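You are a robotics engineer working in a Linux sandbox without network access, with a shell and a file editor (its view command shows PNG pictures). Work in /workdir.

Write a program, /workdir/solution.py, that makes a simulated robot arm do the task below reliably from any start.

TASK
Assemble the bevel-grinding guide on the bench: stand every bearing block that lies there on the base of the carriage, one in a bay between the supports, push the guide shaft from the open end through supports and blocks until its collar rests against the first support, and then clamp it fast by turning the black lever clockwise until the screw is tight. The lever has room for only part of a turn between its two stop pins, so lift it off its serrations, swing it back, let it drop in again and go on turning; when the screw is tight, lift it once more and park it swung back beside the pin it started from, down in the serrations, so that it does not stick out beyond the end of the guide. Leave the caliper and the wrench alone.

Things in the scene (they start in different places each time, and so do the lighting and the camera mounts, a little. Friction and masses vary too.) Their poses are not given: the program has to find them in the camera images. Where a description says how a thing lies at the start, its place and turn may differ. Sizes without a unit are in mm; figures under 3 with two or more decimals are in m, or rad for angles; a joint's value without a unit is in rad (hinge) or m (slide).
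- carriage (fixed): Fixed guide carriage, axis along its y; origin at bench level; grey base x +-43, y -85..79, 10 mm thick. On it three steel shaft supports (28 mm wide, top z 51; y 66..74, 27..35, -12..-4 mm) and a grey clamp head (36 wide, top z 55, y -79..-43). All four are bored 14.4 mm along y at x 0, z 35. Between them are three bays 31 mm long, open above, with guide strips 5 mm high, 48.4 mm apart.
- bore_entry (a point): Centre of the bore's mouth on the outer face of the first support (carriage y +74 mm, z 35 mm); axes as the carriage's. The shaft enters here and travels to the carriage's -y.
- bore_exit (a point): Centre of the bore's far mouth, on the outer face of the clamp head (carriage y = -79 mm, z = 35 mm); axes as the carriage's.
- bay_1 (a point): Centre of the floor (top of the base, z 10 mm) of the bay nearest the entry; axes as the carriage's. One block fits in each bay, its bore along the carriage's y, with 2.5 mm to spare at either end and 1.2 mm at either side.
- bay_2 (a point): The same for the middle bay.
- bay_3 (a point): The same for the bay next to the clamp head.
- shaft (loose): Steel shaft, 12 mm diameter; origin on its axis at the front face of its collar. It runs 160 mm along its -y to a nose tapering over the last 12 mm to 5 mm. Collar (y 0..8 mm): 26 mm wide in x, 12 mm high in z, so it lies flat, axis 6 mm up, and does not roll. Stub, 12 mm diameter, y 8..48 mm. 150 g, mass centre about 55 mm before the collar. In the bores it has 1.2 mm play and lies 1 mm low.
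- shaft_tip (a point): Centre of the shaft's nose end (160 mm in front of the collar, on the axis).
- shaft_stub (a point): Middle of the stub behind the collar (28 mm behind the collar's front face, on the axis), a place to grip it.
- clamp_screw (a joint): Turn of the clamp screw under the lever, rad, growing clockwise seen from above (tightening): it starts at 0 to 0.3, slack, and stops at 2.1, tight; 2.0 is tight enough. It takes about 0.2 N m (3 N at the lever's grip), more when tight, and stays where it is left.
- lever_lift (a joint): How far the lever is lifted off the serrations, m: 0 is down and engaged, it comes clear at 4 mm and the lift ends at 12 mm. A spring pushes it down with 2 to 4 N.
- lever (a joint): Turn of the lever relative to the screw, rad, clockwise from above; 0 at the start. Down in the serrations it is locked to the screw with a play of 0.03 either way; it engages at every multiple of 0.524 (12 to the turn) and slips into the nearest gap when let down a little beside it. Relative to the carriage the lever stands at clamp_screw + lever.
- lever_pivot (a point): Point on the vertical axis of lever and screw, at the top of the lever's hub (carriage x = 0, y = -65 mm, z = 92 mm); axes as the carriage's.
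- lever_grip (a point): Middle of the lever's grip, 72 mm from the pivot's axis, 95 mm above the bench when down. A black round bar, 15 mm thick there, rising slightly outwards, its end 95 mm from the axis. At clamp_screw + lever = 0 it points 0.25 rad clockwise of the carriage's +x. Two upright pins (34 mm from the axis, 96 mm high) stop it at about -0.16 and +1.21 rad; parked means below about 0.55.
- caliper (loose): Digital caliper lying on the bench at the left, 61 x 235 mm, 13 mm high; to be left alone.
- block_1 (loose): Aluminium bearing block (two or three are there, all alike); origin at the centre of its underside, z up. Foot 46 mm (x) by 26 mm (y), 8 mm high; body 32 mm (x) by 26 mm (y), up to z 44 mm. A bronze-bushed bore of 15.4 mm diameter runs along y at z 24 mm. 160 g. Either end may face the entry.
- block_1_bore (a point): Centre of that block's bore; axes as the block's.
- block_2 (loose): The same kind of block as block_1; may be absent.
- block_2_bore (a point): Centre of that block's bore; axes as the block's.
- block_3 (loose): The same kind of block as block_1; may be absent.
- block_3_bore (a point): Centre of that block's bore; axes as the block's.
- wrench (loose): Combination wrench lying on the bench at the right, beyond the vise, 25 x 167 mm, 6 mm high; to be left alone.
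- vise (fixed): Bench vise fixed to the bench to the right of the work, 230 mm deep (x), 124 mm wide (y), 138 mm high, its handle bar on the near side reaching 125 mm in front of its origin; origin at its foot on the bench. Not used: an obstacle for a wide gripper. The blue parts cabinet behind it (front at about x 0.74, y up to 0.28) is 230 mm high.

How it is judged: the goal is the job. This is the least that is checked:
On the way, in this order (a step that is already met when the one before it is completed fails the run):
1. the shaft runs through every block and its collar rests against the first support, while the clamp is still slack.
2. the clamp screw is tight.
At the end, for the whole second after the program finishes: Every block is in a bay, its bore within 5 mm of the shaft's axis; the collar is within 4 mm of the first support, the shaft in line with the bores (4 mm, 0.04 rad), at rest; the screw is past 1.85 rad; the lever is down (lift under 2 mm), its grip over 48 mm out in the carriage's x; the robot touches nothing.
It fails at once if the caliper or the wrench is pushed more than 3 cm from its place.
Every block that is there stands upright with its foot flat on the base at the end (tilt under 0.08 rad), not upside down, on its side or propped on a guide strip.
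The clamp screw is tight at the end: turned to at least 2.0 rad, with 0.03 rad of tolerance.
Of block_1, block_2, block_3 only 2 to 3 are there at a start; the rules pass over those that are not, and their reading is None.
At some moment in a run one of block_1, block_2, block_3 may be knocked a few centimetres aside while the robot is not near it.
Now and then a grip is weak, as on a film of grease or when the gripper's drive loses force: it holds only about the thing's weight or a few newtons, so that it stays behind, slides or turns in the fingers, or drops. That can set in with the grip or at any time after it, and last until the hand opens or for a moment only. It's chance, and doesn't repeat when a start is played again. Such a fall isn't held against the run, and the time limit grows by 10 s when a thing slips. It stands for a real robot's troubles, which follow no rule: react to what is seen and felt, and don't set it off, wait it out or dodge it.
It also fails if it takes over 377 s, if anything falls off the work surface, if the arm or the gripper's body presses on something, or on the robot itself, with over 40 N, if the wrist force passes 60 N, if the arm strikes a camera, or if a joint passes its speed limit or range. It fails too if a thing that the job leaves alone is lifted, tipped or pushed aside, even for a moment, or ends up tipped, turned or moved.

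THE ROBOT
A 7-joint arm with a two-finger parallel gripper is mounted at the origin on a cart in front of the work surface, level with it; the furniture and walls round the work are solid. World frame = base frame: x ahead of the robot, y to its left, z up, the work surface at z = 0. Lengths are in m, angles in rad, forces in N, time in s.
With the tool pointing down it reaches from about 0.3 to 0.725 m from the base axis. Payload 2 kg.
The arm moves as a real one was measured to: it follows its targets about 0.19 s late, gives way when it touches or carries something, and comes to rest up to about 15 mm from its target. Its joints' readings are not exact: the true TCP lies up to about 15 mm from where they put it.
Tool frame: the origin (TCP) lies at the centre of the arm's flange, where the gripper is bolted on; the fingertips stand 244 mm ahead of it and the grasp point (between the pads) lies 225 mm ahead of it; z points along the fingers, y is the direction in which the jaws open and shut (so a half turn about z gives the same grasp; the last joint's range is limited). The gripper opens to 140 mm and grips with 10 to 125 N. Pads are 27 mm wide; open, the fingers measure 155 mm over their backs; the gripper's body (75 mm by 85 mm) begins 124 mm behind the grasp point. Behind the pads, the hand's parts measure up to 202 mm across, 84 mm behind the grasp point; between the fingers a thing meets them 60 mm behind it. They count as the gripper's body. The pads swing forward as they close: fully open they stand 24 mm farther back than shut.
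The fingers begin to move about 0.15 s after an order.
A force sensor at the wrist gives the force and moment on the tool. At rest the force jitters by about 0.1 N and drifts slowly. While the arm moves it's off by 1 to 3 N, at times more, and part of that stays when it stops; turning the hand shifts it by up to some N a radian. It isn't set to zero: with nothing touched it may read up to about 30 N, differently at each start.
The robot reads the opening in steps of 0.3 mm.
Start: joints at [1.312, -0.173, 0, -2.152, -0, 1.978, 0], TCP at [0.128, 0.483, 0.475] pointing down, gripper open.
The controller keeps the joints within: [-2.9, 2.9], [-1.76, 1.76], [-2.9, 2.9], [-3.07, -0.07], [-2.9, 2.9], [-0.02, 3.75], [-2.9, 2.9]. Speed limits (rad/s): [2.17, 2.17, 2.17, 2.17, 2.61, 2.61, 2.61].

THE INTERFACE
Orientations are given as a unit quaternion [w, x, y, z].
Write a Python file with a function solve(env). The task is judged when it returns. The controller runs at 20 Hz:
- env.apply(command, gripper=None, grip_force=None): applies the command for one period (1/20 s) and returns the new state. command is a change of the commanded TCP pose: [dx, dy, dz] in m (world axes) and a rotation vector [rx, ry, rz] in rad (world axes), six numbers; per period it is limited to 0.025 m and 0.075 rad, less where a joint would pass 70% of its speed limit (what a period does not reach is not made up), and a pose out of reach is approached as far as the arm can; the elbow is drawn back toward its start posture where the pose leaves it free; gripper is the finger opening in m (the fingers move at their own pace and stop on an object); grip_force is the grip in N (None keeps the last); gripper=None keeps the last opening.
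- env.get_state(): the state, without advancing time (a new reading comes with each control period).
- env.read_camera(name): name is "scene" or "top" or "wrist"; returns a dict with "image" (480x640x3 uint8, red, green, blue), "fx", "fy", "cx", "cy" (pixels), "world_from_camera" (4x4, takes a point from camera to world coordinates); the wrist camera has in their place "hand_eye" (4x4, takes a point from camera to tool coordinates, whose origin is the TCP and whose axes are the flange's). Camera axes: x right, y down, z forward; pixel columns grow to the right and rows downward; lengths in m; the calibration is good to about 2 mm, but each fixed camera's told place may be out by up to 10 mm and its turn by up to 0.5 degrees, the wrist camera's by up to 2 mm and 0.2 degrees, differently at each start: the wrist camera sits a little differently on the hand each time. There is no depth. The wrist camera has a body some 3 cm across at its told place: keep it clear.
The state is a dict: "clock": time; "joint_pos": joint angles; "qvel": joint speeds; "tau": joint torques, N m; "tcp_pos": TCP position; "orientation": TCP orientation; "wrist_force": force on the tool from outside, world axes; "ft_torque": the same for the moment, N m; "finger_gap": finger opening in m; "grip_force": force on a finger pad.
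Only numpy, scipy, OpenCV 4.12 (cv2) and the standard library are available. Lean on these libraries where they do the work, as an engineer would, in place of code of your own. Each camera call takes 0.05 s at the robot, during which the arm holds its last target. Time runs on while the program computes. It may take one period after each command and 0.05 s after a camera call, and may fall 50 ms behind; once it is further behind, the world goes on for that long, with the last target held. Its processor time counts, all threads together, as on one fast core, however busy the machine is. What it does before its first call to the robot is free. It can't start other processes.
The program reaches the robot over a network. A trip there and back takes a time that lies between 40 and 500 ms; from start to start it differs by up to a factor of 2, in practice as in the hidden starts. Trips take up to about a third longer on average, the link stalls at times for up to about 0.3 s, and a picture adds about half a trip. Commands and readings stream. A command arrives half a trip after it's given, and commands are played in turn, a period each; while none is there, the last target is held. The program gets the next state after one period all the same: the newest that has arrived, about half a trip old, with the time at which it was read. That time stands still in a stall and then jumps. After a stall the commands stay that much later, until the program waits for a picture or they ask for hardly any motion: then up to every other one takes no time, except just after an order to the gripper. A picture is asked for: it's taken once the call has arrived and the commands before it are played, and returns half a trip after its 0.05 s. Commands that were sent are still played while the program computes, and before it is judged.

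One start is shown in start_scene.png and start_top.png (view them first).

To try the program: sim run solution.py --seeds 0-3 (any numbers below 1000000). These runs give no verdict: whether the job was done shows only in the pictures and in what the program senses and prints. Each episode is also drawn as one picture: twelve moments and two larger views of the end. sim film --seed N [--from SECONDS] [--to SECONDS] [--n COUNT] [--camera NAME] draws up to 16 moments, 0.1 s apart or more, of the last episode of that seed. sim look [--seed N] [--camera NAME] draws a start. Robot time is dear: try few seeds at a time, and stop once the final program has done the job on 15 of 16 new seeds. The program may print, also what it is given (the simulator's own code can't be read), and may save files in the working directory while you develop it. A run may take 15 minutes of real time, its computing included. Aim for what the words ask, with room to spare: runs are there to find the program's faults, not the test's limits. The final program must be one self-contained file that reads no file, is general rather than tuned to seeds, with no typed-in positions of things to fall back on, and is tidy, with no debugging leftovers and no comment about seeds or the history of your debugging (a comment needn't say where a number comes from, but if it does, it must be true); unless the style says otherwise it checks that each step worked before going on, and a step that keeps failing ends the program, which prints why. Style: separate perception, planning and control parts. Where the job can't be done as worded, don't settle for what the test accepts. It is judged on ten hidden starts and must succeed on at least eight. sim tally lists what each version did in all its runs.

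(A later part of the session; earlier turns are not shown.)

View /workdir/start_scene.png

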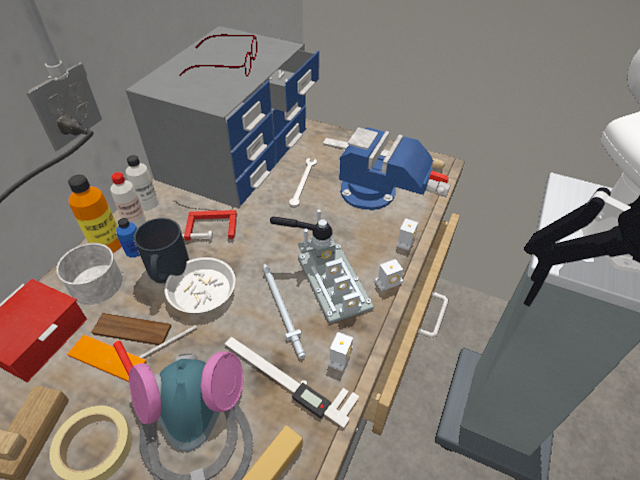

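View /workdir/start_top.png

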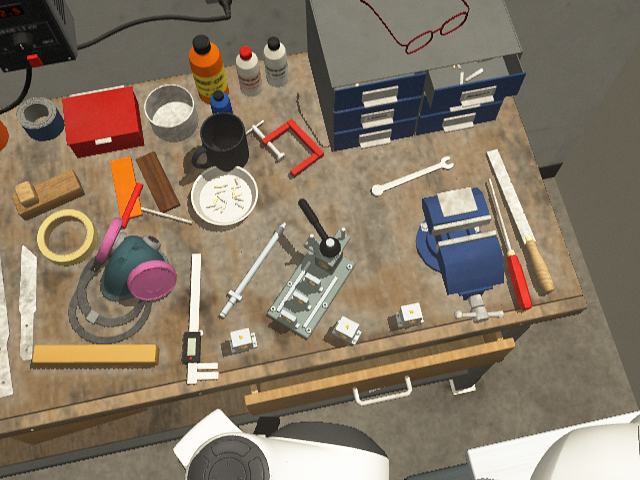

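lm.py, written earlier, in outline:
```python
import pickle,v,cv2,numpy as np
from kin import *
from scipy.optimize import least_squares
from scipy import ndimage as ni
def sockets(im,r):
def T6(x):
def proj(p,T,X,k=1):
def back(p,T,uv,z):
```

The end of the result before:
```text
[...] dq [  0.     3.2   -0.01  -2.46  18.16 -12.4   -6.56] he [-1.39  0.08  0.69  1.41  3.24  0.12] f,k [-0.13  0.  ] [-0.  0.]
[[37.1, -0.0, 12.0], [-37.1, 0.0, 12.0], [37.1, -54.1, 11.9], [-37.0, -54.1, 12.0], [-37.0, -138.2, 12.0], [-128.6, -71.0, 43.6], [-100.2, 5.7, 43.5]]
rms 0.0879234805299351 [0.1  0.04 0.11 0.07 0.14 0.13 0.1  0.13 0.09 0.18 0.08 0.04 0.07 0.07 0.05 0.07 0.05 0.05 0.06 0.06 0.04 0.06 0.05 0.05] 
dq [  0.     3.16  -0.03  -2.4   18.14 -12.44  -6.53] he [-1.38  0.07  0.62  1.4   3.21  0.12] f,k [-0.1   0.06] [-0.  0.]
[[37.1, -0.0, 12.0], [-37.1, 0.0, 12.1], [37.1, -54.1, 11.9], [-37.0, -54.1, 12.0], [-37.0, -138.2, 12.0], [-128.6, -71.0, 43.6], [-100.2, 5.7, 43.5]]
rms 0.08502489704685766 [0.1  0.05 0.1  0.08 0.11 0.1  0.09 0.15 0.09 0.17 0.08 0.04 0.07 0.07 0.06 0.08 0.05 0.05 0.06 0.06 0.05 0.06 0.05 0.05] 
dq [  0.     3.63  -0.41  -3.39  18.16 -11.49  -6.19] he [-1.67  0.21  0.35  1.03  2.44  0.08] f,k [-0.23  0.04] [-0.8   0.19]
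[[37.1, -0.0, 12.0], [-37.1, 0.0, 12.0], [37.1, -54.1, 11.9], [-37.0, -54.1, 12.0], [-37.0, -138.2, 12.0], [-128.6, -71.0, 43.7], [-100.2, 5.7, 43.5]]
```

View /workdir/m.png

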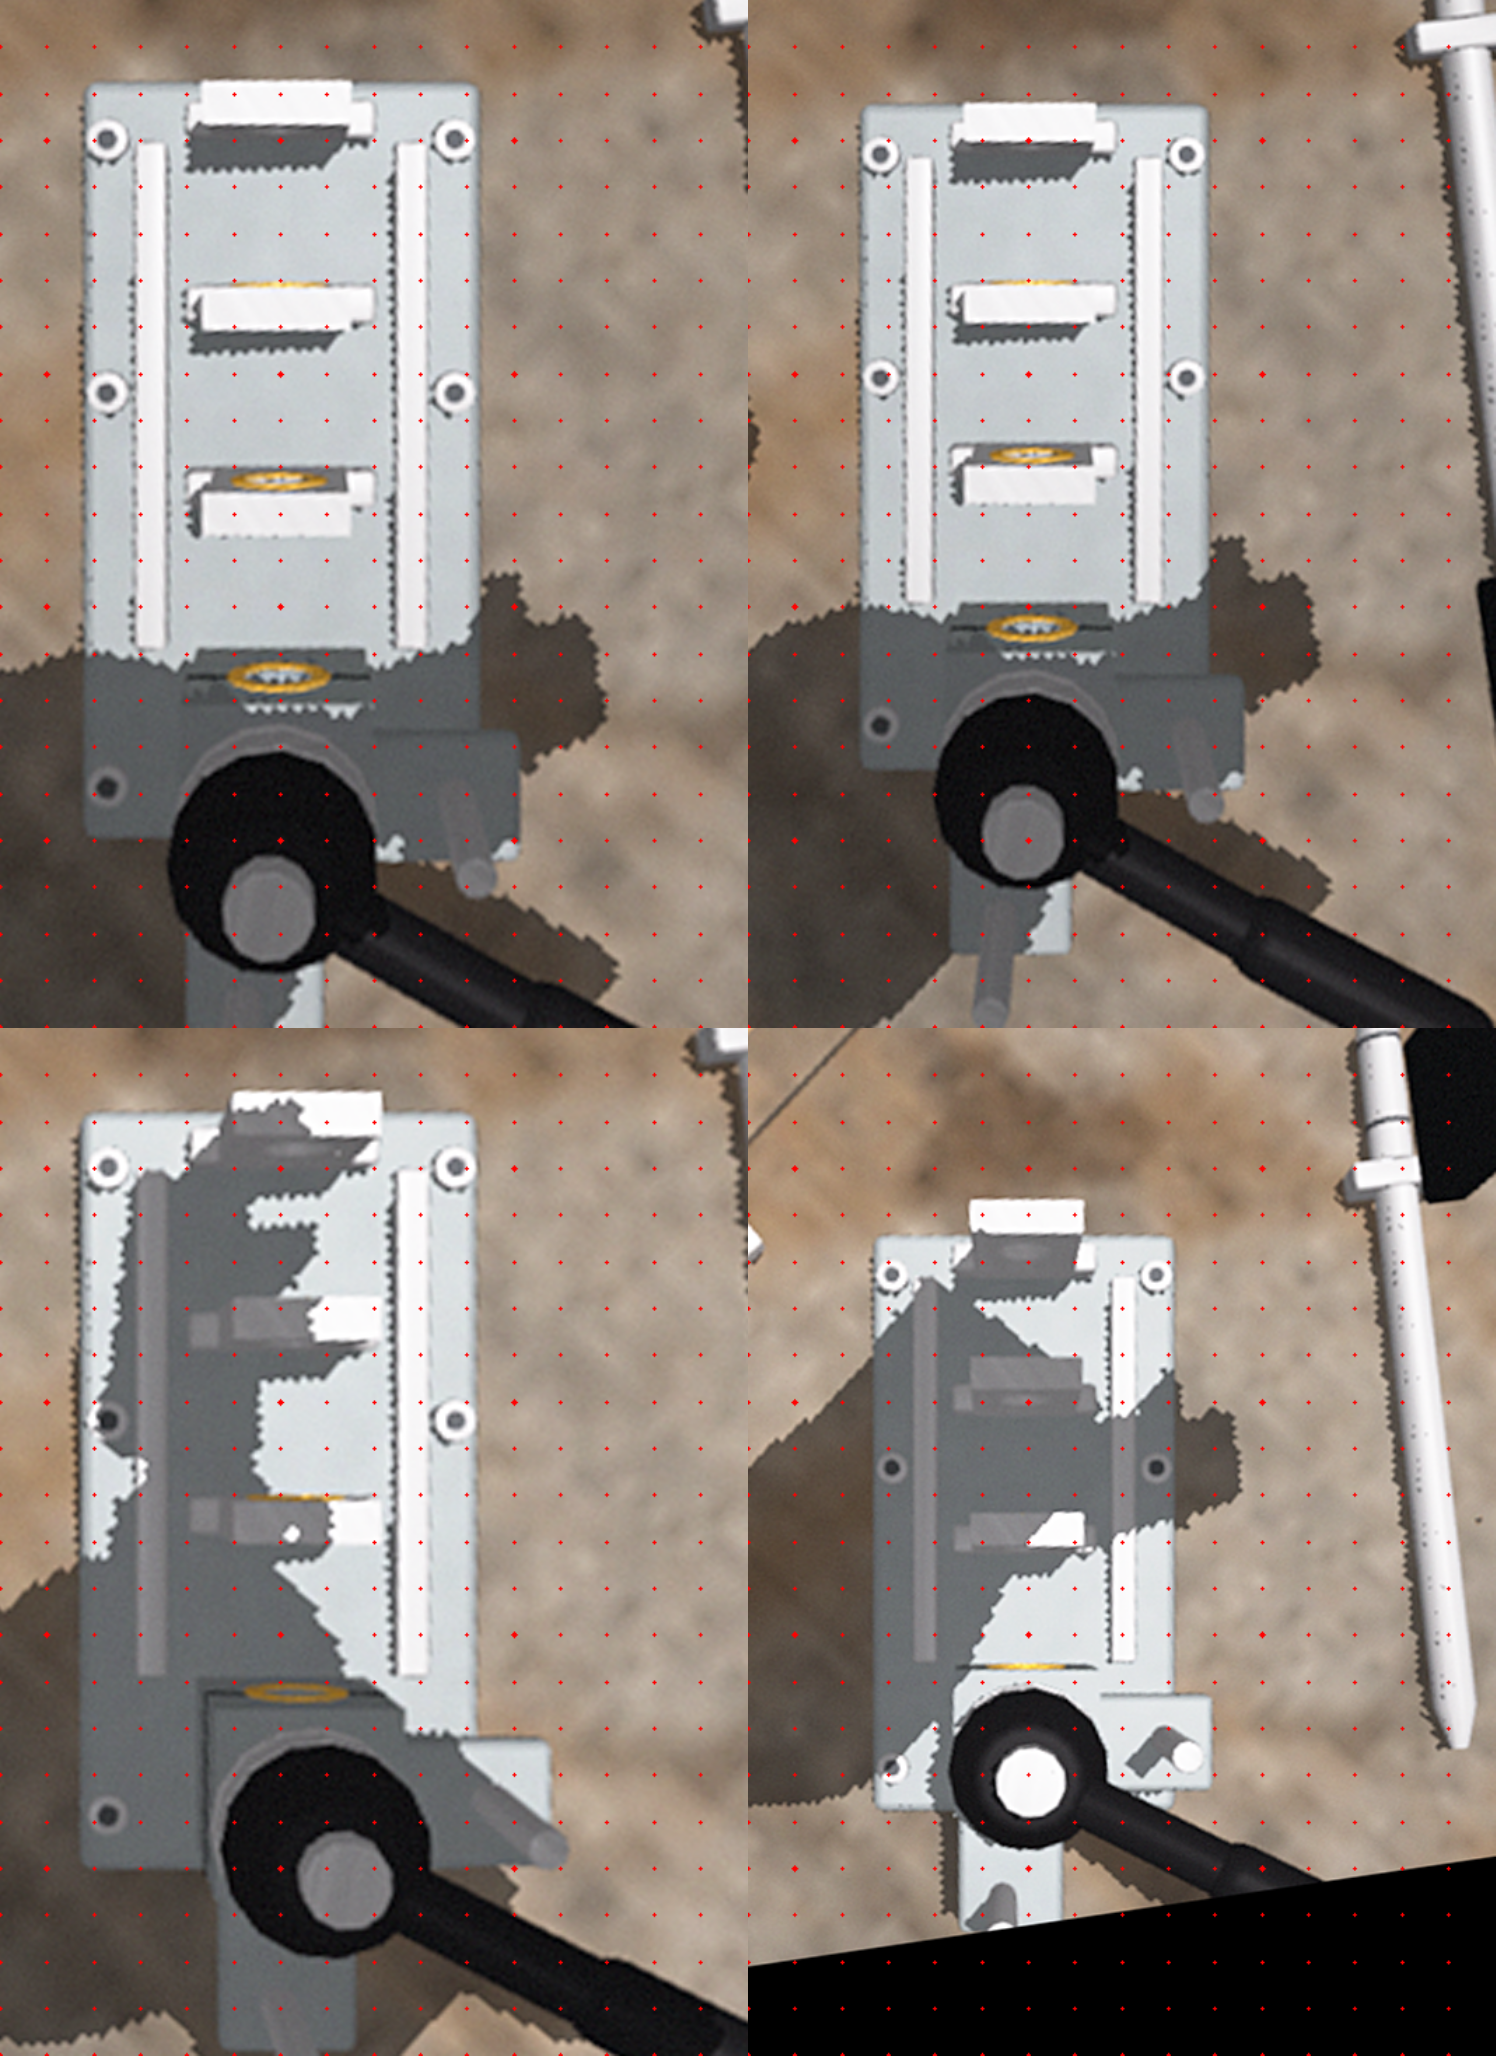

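```bash
cd /workdir; mkdir -p d/top; cat > p2.py <<'E'
import pickle
def solve(env):
    c=env.read_camera('top'); k=int(c['fx']*1000); print(k)
    pickle.dump(c,open('d/top/%d.pkl'%k,'wb'))
E
sim run p2.py --seeds 0-23 | grep -E '^    [0-9]+' | tr -d ' ' > d/top/order; wc -l d/top/order
cat > ed.py <<'E'
from lm import *
x,R,o=pickle.load(open('d/ba.pkl','rb'))
exec([l for l in open('ba.py').read().split('X0=np.r_')[1].split('def res')][0].split('\n',1)[1])
E=[]
for y0,y1 in((66,74),(27,35),(-12,-4)):
    for y in(y0,y1):E.append(((-10,y,51),(10,y,51),(0,1,0)))
    for s in(-14,14):E.append(((s,y0+2,51),(s,y1-2,51),(1,0,0)))
for s in(-24.2,24.2):E.append(((s,-35,15),(s,60,15),(1,0,0)))
A=[];b=[]
for p in W[:12]:
    g=p['image'].astype('f').mean(2);C=(cam(x,p)[:3,3]-o)@R*1e3+[0,66,0]
    for k,(a,c,n) in enumerate(E):
        t=np.arange(-1.6,1.61,.1);P=np.linspace(a,c,12)[:,None]+t[:,None]*np.array(n)
        uv=pr(x,p,((P.reshape(-1,3)-[0,66,0])*1e-3)@R.T+o)
        if uv.min()<2 or uv[:,1].max()>275:continue
        pf=ni.map_coordinates(g,uv.T[::-1],order=3).reshape(12,-1).mean(0)
        d=np.gradient(pf)*((1 if k%2==0 else -1) if k<12 else (-1 if k==12 else 1));i=d.argmax()
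        if 2<i<30 and d[i]>2.5:
            m=np.mean([a,c],0)-C;A.append([n[0],n[1],-(m@n)/m[2],(-1 if k%2==0 else 1)*(1 if k<12 else -1)]);b.append(t[i])
A=np.array(A);b=np.array(b);r=least_squares(lambda w:A@w-b,np.zeros(4),loss='cauchy',f_scale=.1);print(len(b),r.x,np.median(abs(r.fun)))
E
python3 ed.py
python3 -c "
import pickle,v,cv2,numpy as np
out=[]
for k in open('d/top/order').read().split():
  c=pickle.load(open(f'd/top/{k}.pkl','rb'));T=np.linalg.inv(c['world_from_camera'])
  X,Y=np.meshgrid(np.arange(0.8,0.3,-0.0015),np.arange(0.7,0,-0.0015),indexing='ij')
  P=np.stack([X,Y,0*X],-1)@T[:3,:3].T+T[:3,3]
  out.append(cv2.remap(c['image'],(P[...,0]/P[...,2]*c['fx']+c['cx']).astype('f'),(P[...,1]/P[...,2]*c['fx']+c['cy']).astype('f'),cv2.INTER_CUBIC))
v.mont(out,4)"
```

View /workdir/m.png

```text
24 d/top/order
105 [ 0.15 -0.06 -1.57  0.22] 0.08740067411586325
```

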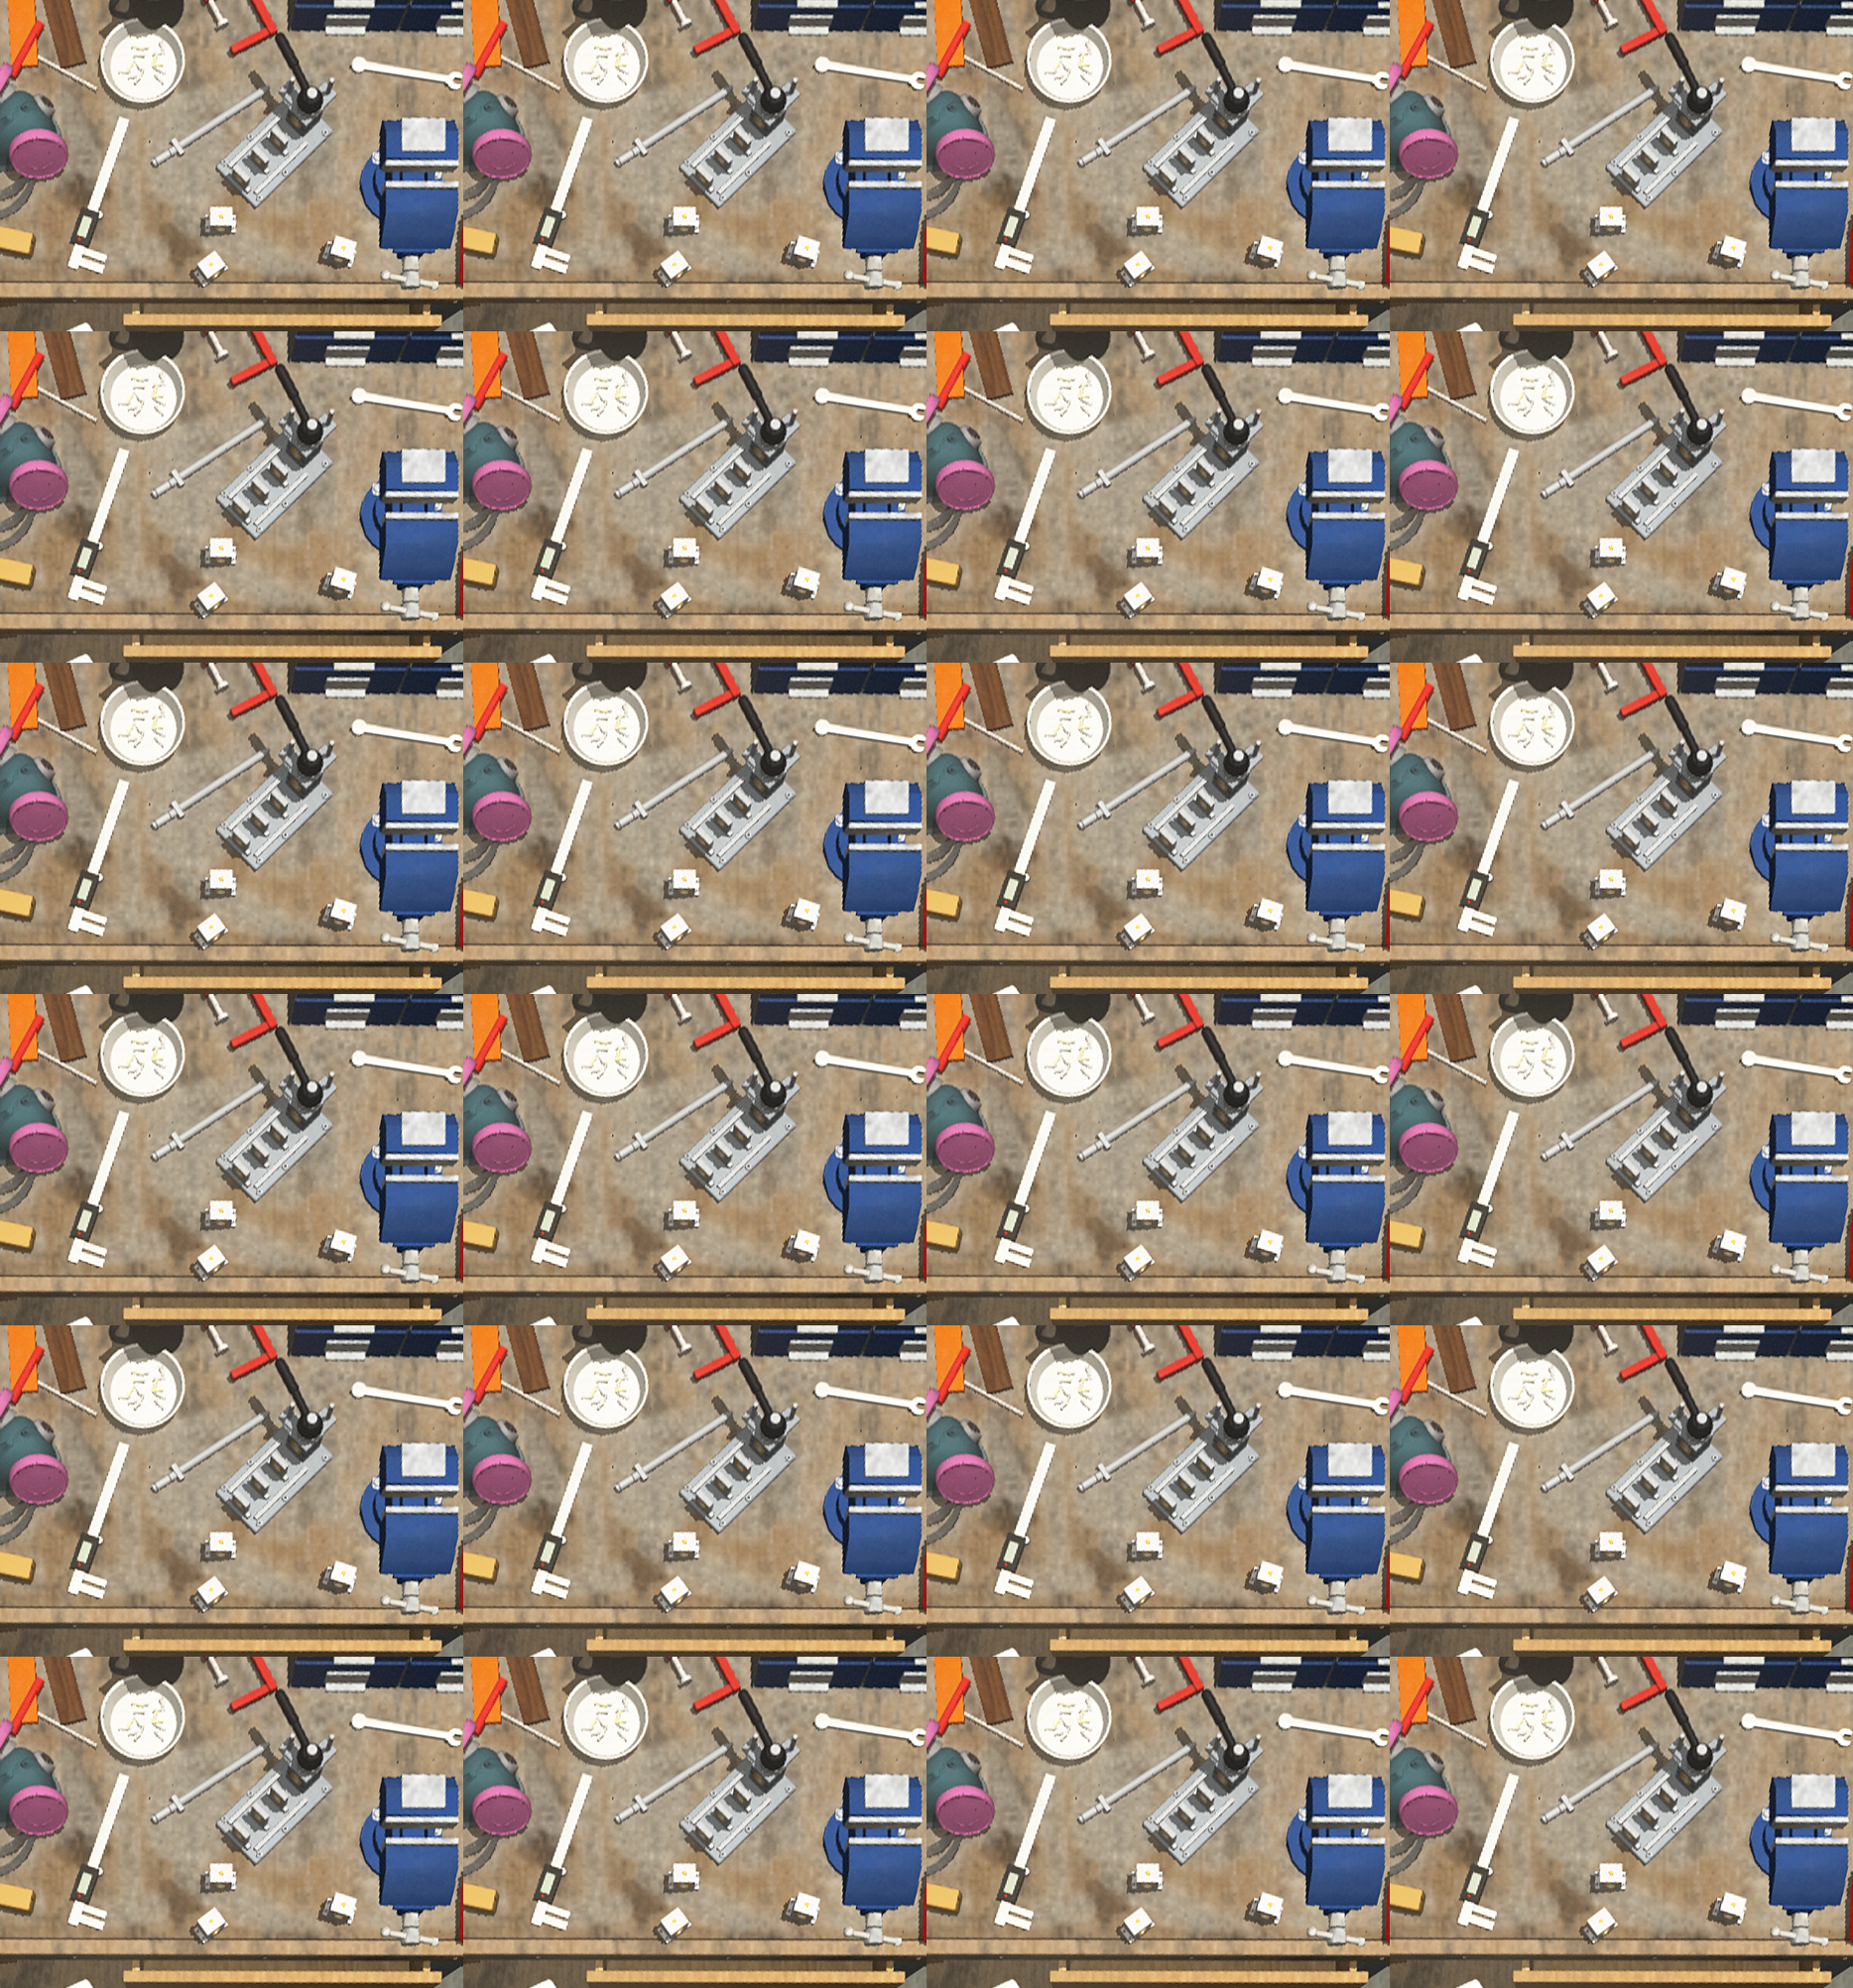

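```bash
cd /workdir; rm d/top/*; sed -i "s/int(c\['fx'\]\*1000)/int(c['image'].sum())/" p2.py
sim run p2.py --seeds 0-19 | grep -E '^    [0-9]+' | tr -d ' ' > d/top/order
python3 -c "
import pickle,v,cv2,numpy as np
out=[]
for k in open('d/top/order').read().split():
  c=pickle.load(open(f'd/top/{k}.pkl','rb'));T=np.linalg.inv(c['world_from_camera'])
  X,Y=np.meshgrid(np.arange(0.8,0.3,-0.0015),np.arange(0.7,0,-0.0015),indexing='ij')
  P=np.stack([X,Y,0*X],-1)@T[:3,:3].T+T[:3,3]
  out.append(cv2.remap(c['image'],(P[...,0]/P[...,2]*c['fx']+c['cx']).astype('f'),(P[...,1]/P[...,2]*c['fx']+c['cy']).astype('f'),cv2.INTER_CUBIC))
v.mont(out,4)"
```

View /workdir/m.png

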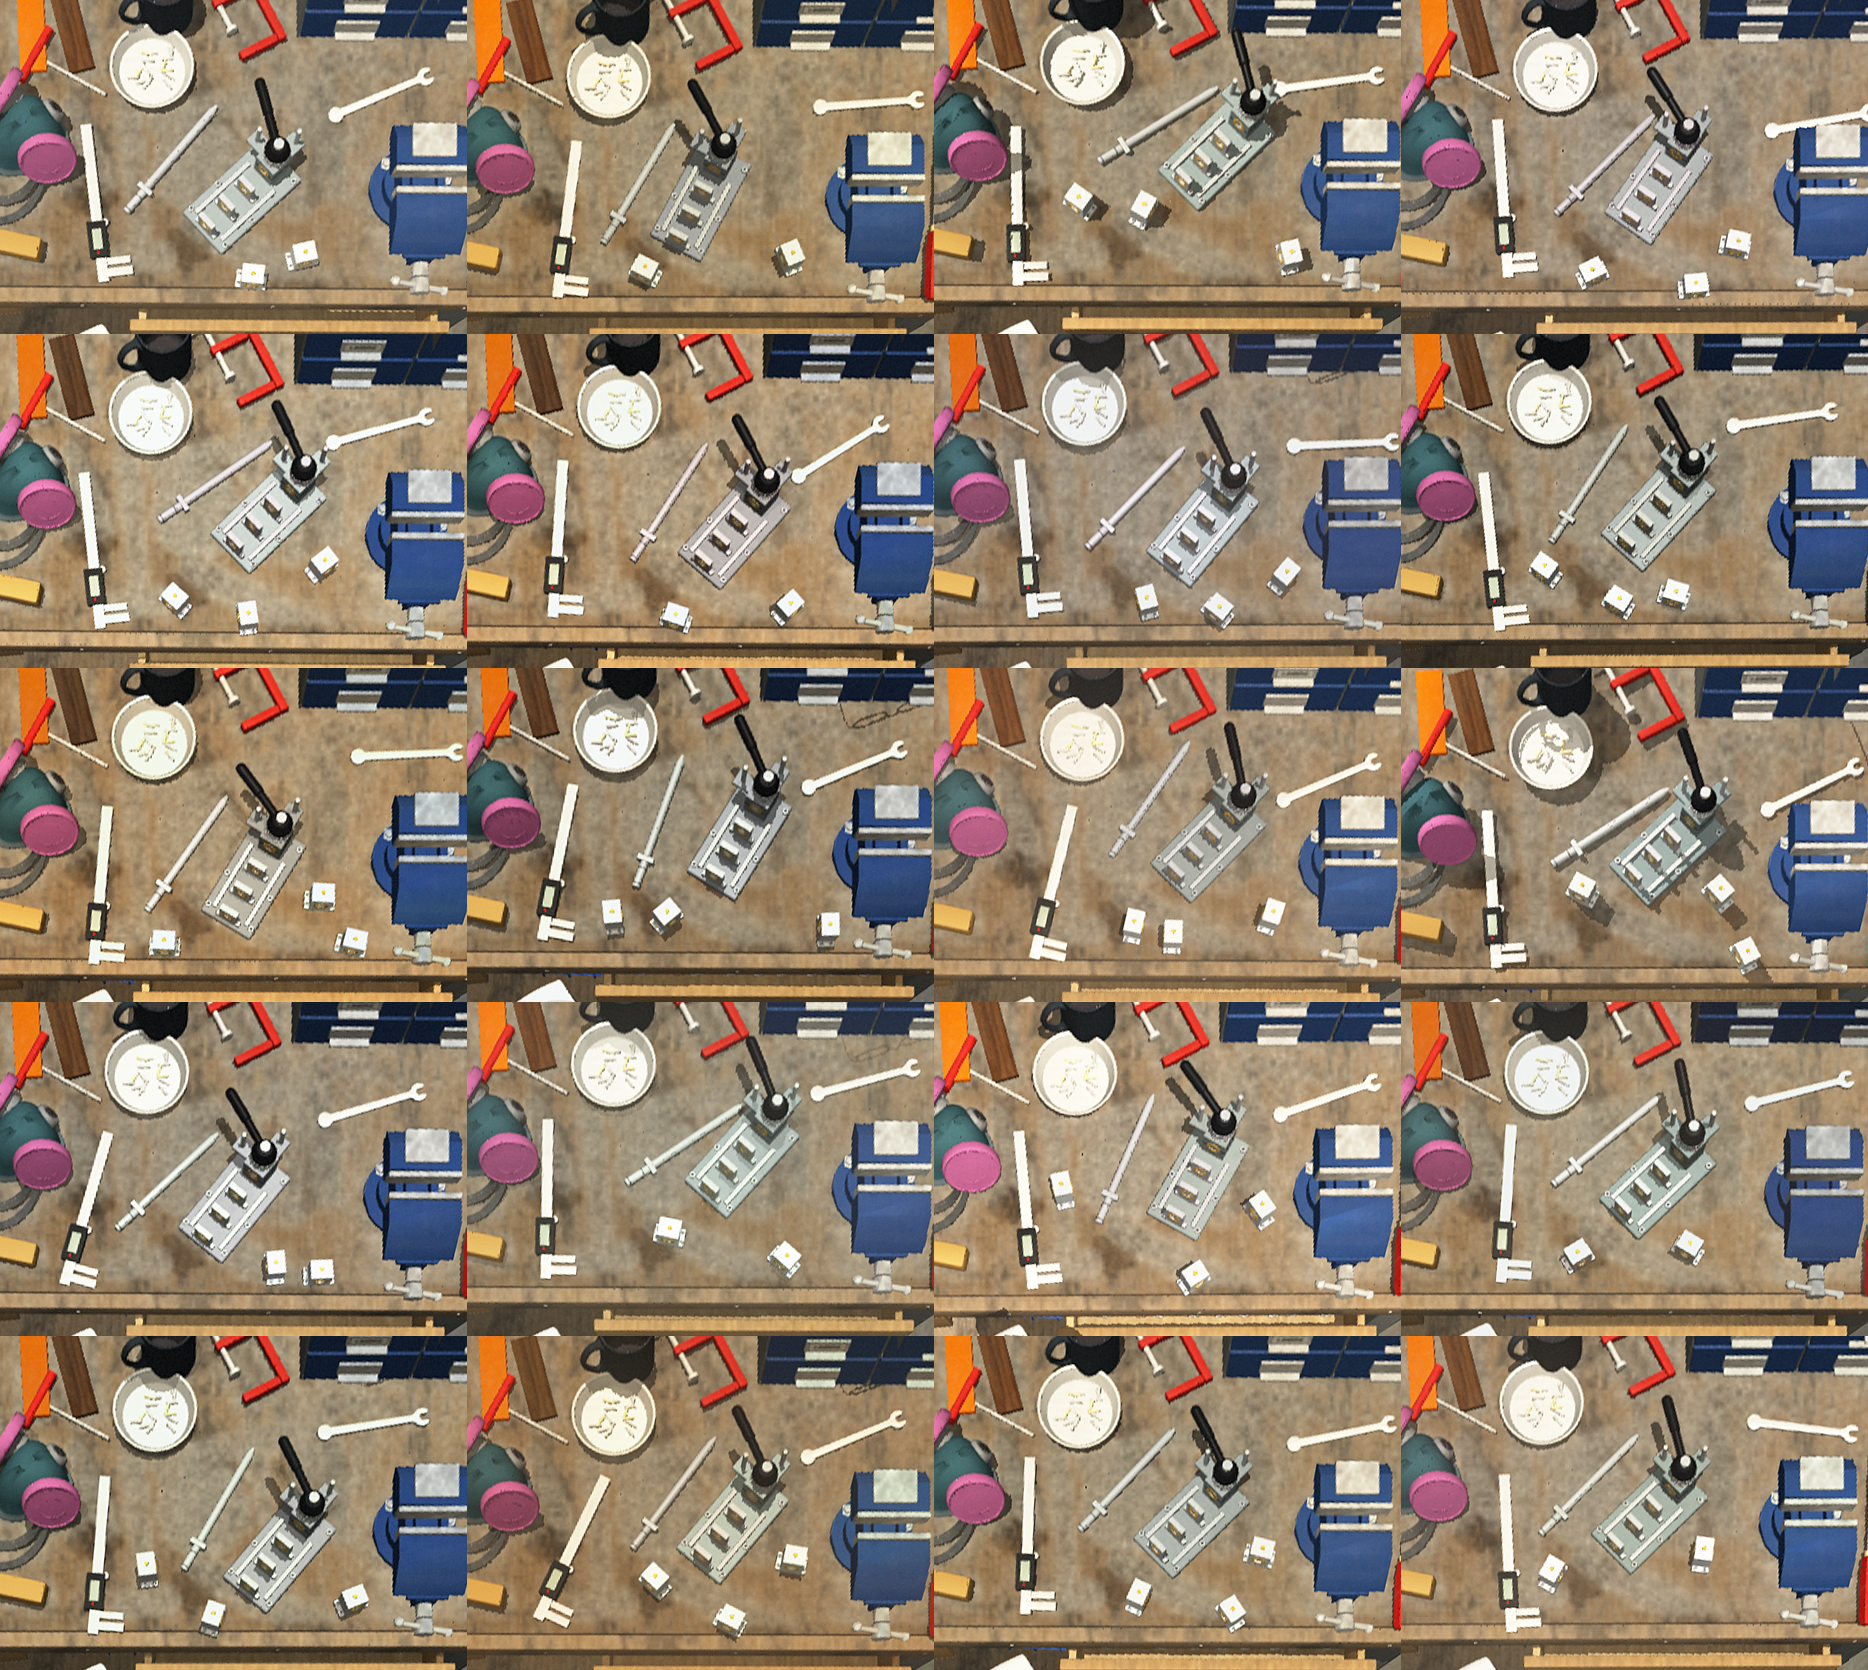

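```bash
cd /workdir; cat > hs.py <<'E'
from lm import *
x,R,o=pickle.load(open('d/ba.pkl','rb'))
out=[]
for k in (9,6,10,11):
    p=W[k];Y,Z=np.meshgrid(np.arange(.12,-.12,-.0005),np.arange(.25,.06,-.0005))
    uv=proj(p,p['hand_eye']@T6(x[28:34]),np.c_[0*Y.ravel()-.0135,Y.ravel(),Z.ravel()]).reshape(*Y.shape,2).astype('f')
    im=cv2.remap((255*(p['image']/255)**.5).astype('u1'),uv,None,1);im[::20,::20]=(255,0,0);im[::100]=(0,255,0);im[:,40::100]=(0,255,0);out.append(im)
v.mont(out,4,'p.png')
import itertools
def draw(p,T,boxes,crop,s):
    im=cv2.resize(p['image'],None,fx=s,fy=s,interpolation=cv2.INTER_CUBIC)
    for b in boxes:
        V=np.array(list(itertools.product(*np.reshape(b,(3,2)))))*1e-3;uv=((proj(p,T,V)+.5)*s).astype(int)
        for i in range(8):
            for j in(1,2,4):
                if not i&j:cv2.line(im,tuple(uv[i].tolist()),tuple(uv[i|j].tolist()),(0,255,0))
    return im[crop[1]*s:crop[1]*s+720,crop[0]*s:crop[0]*s+900]
B=[(470,570,30,146,0,138),(400,470,30,140,0,105),(355,400,35,135,55,90)]
v.mont([draw(pics[0],pics[0]['world_from_camera'],B,(370,165),4),draw(pics[1],pics[1]['world_from_camera'],B,(320,100),6),draw(W[1],fk(W[1]['state']['joint_pos']+x[21:28])[0]@W[1]['hand_eye'],B,(340,0),3),draw(W[2],fk(W[2]['state']['joint_pos']+x[21:28])[0]@W[1]['hand_eye'],B,(340,0),3)],2)
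E
python3 hs.py
```

View /workdir/m.png

View /workdir/p.png

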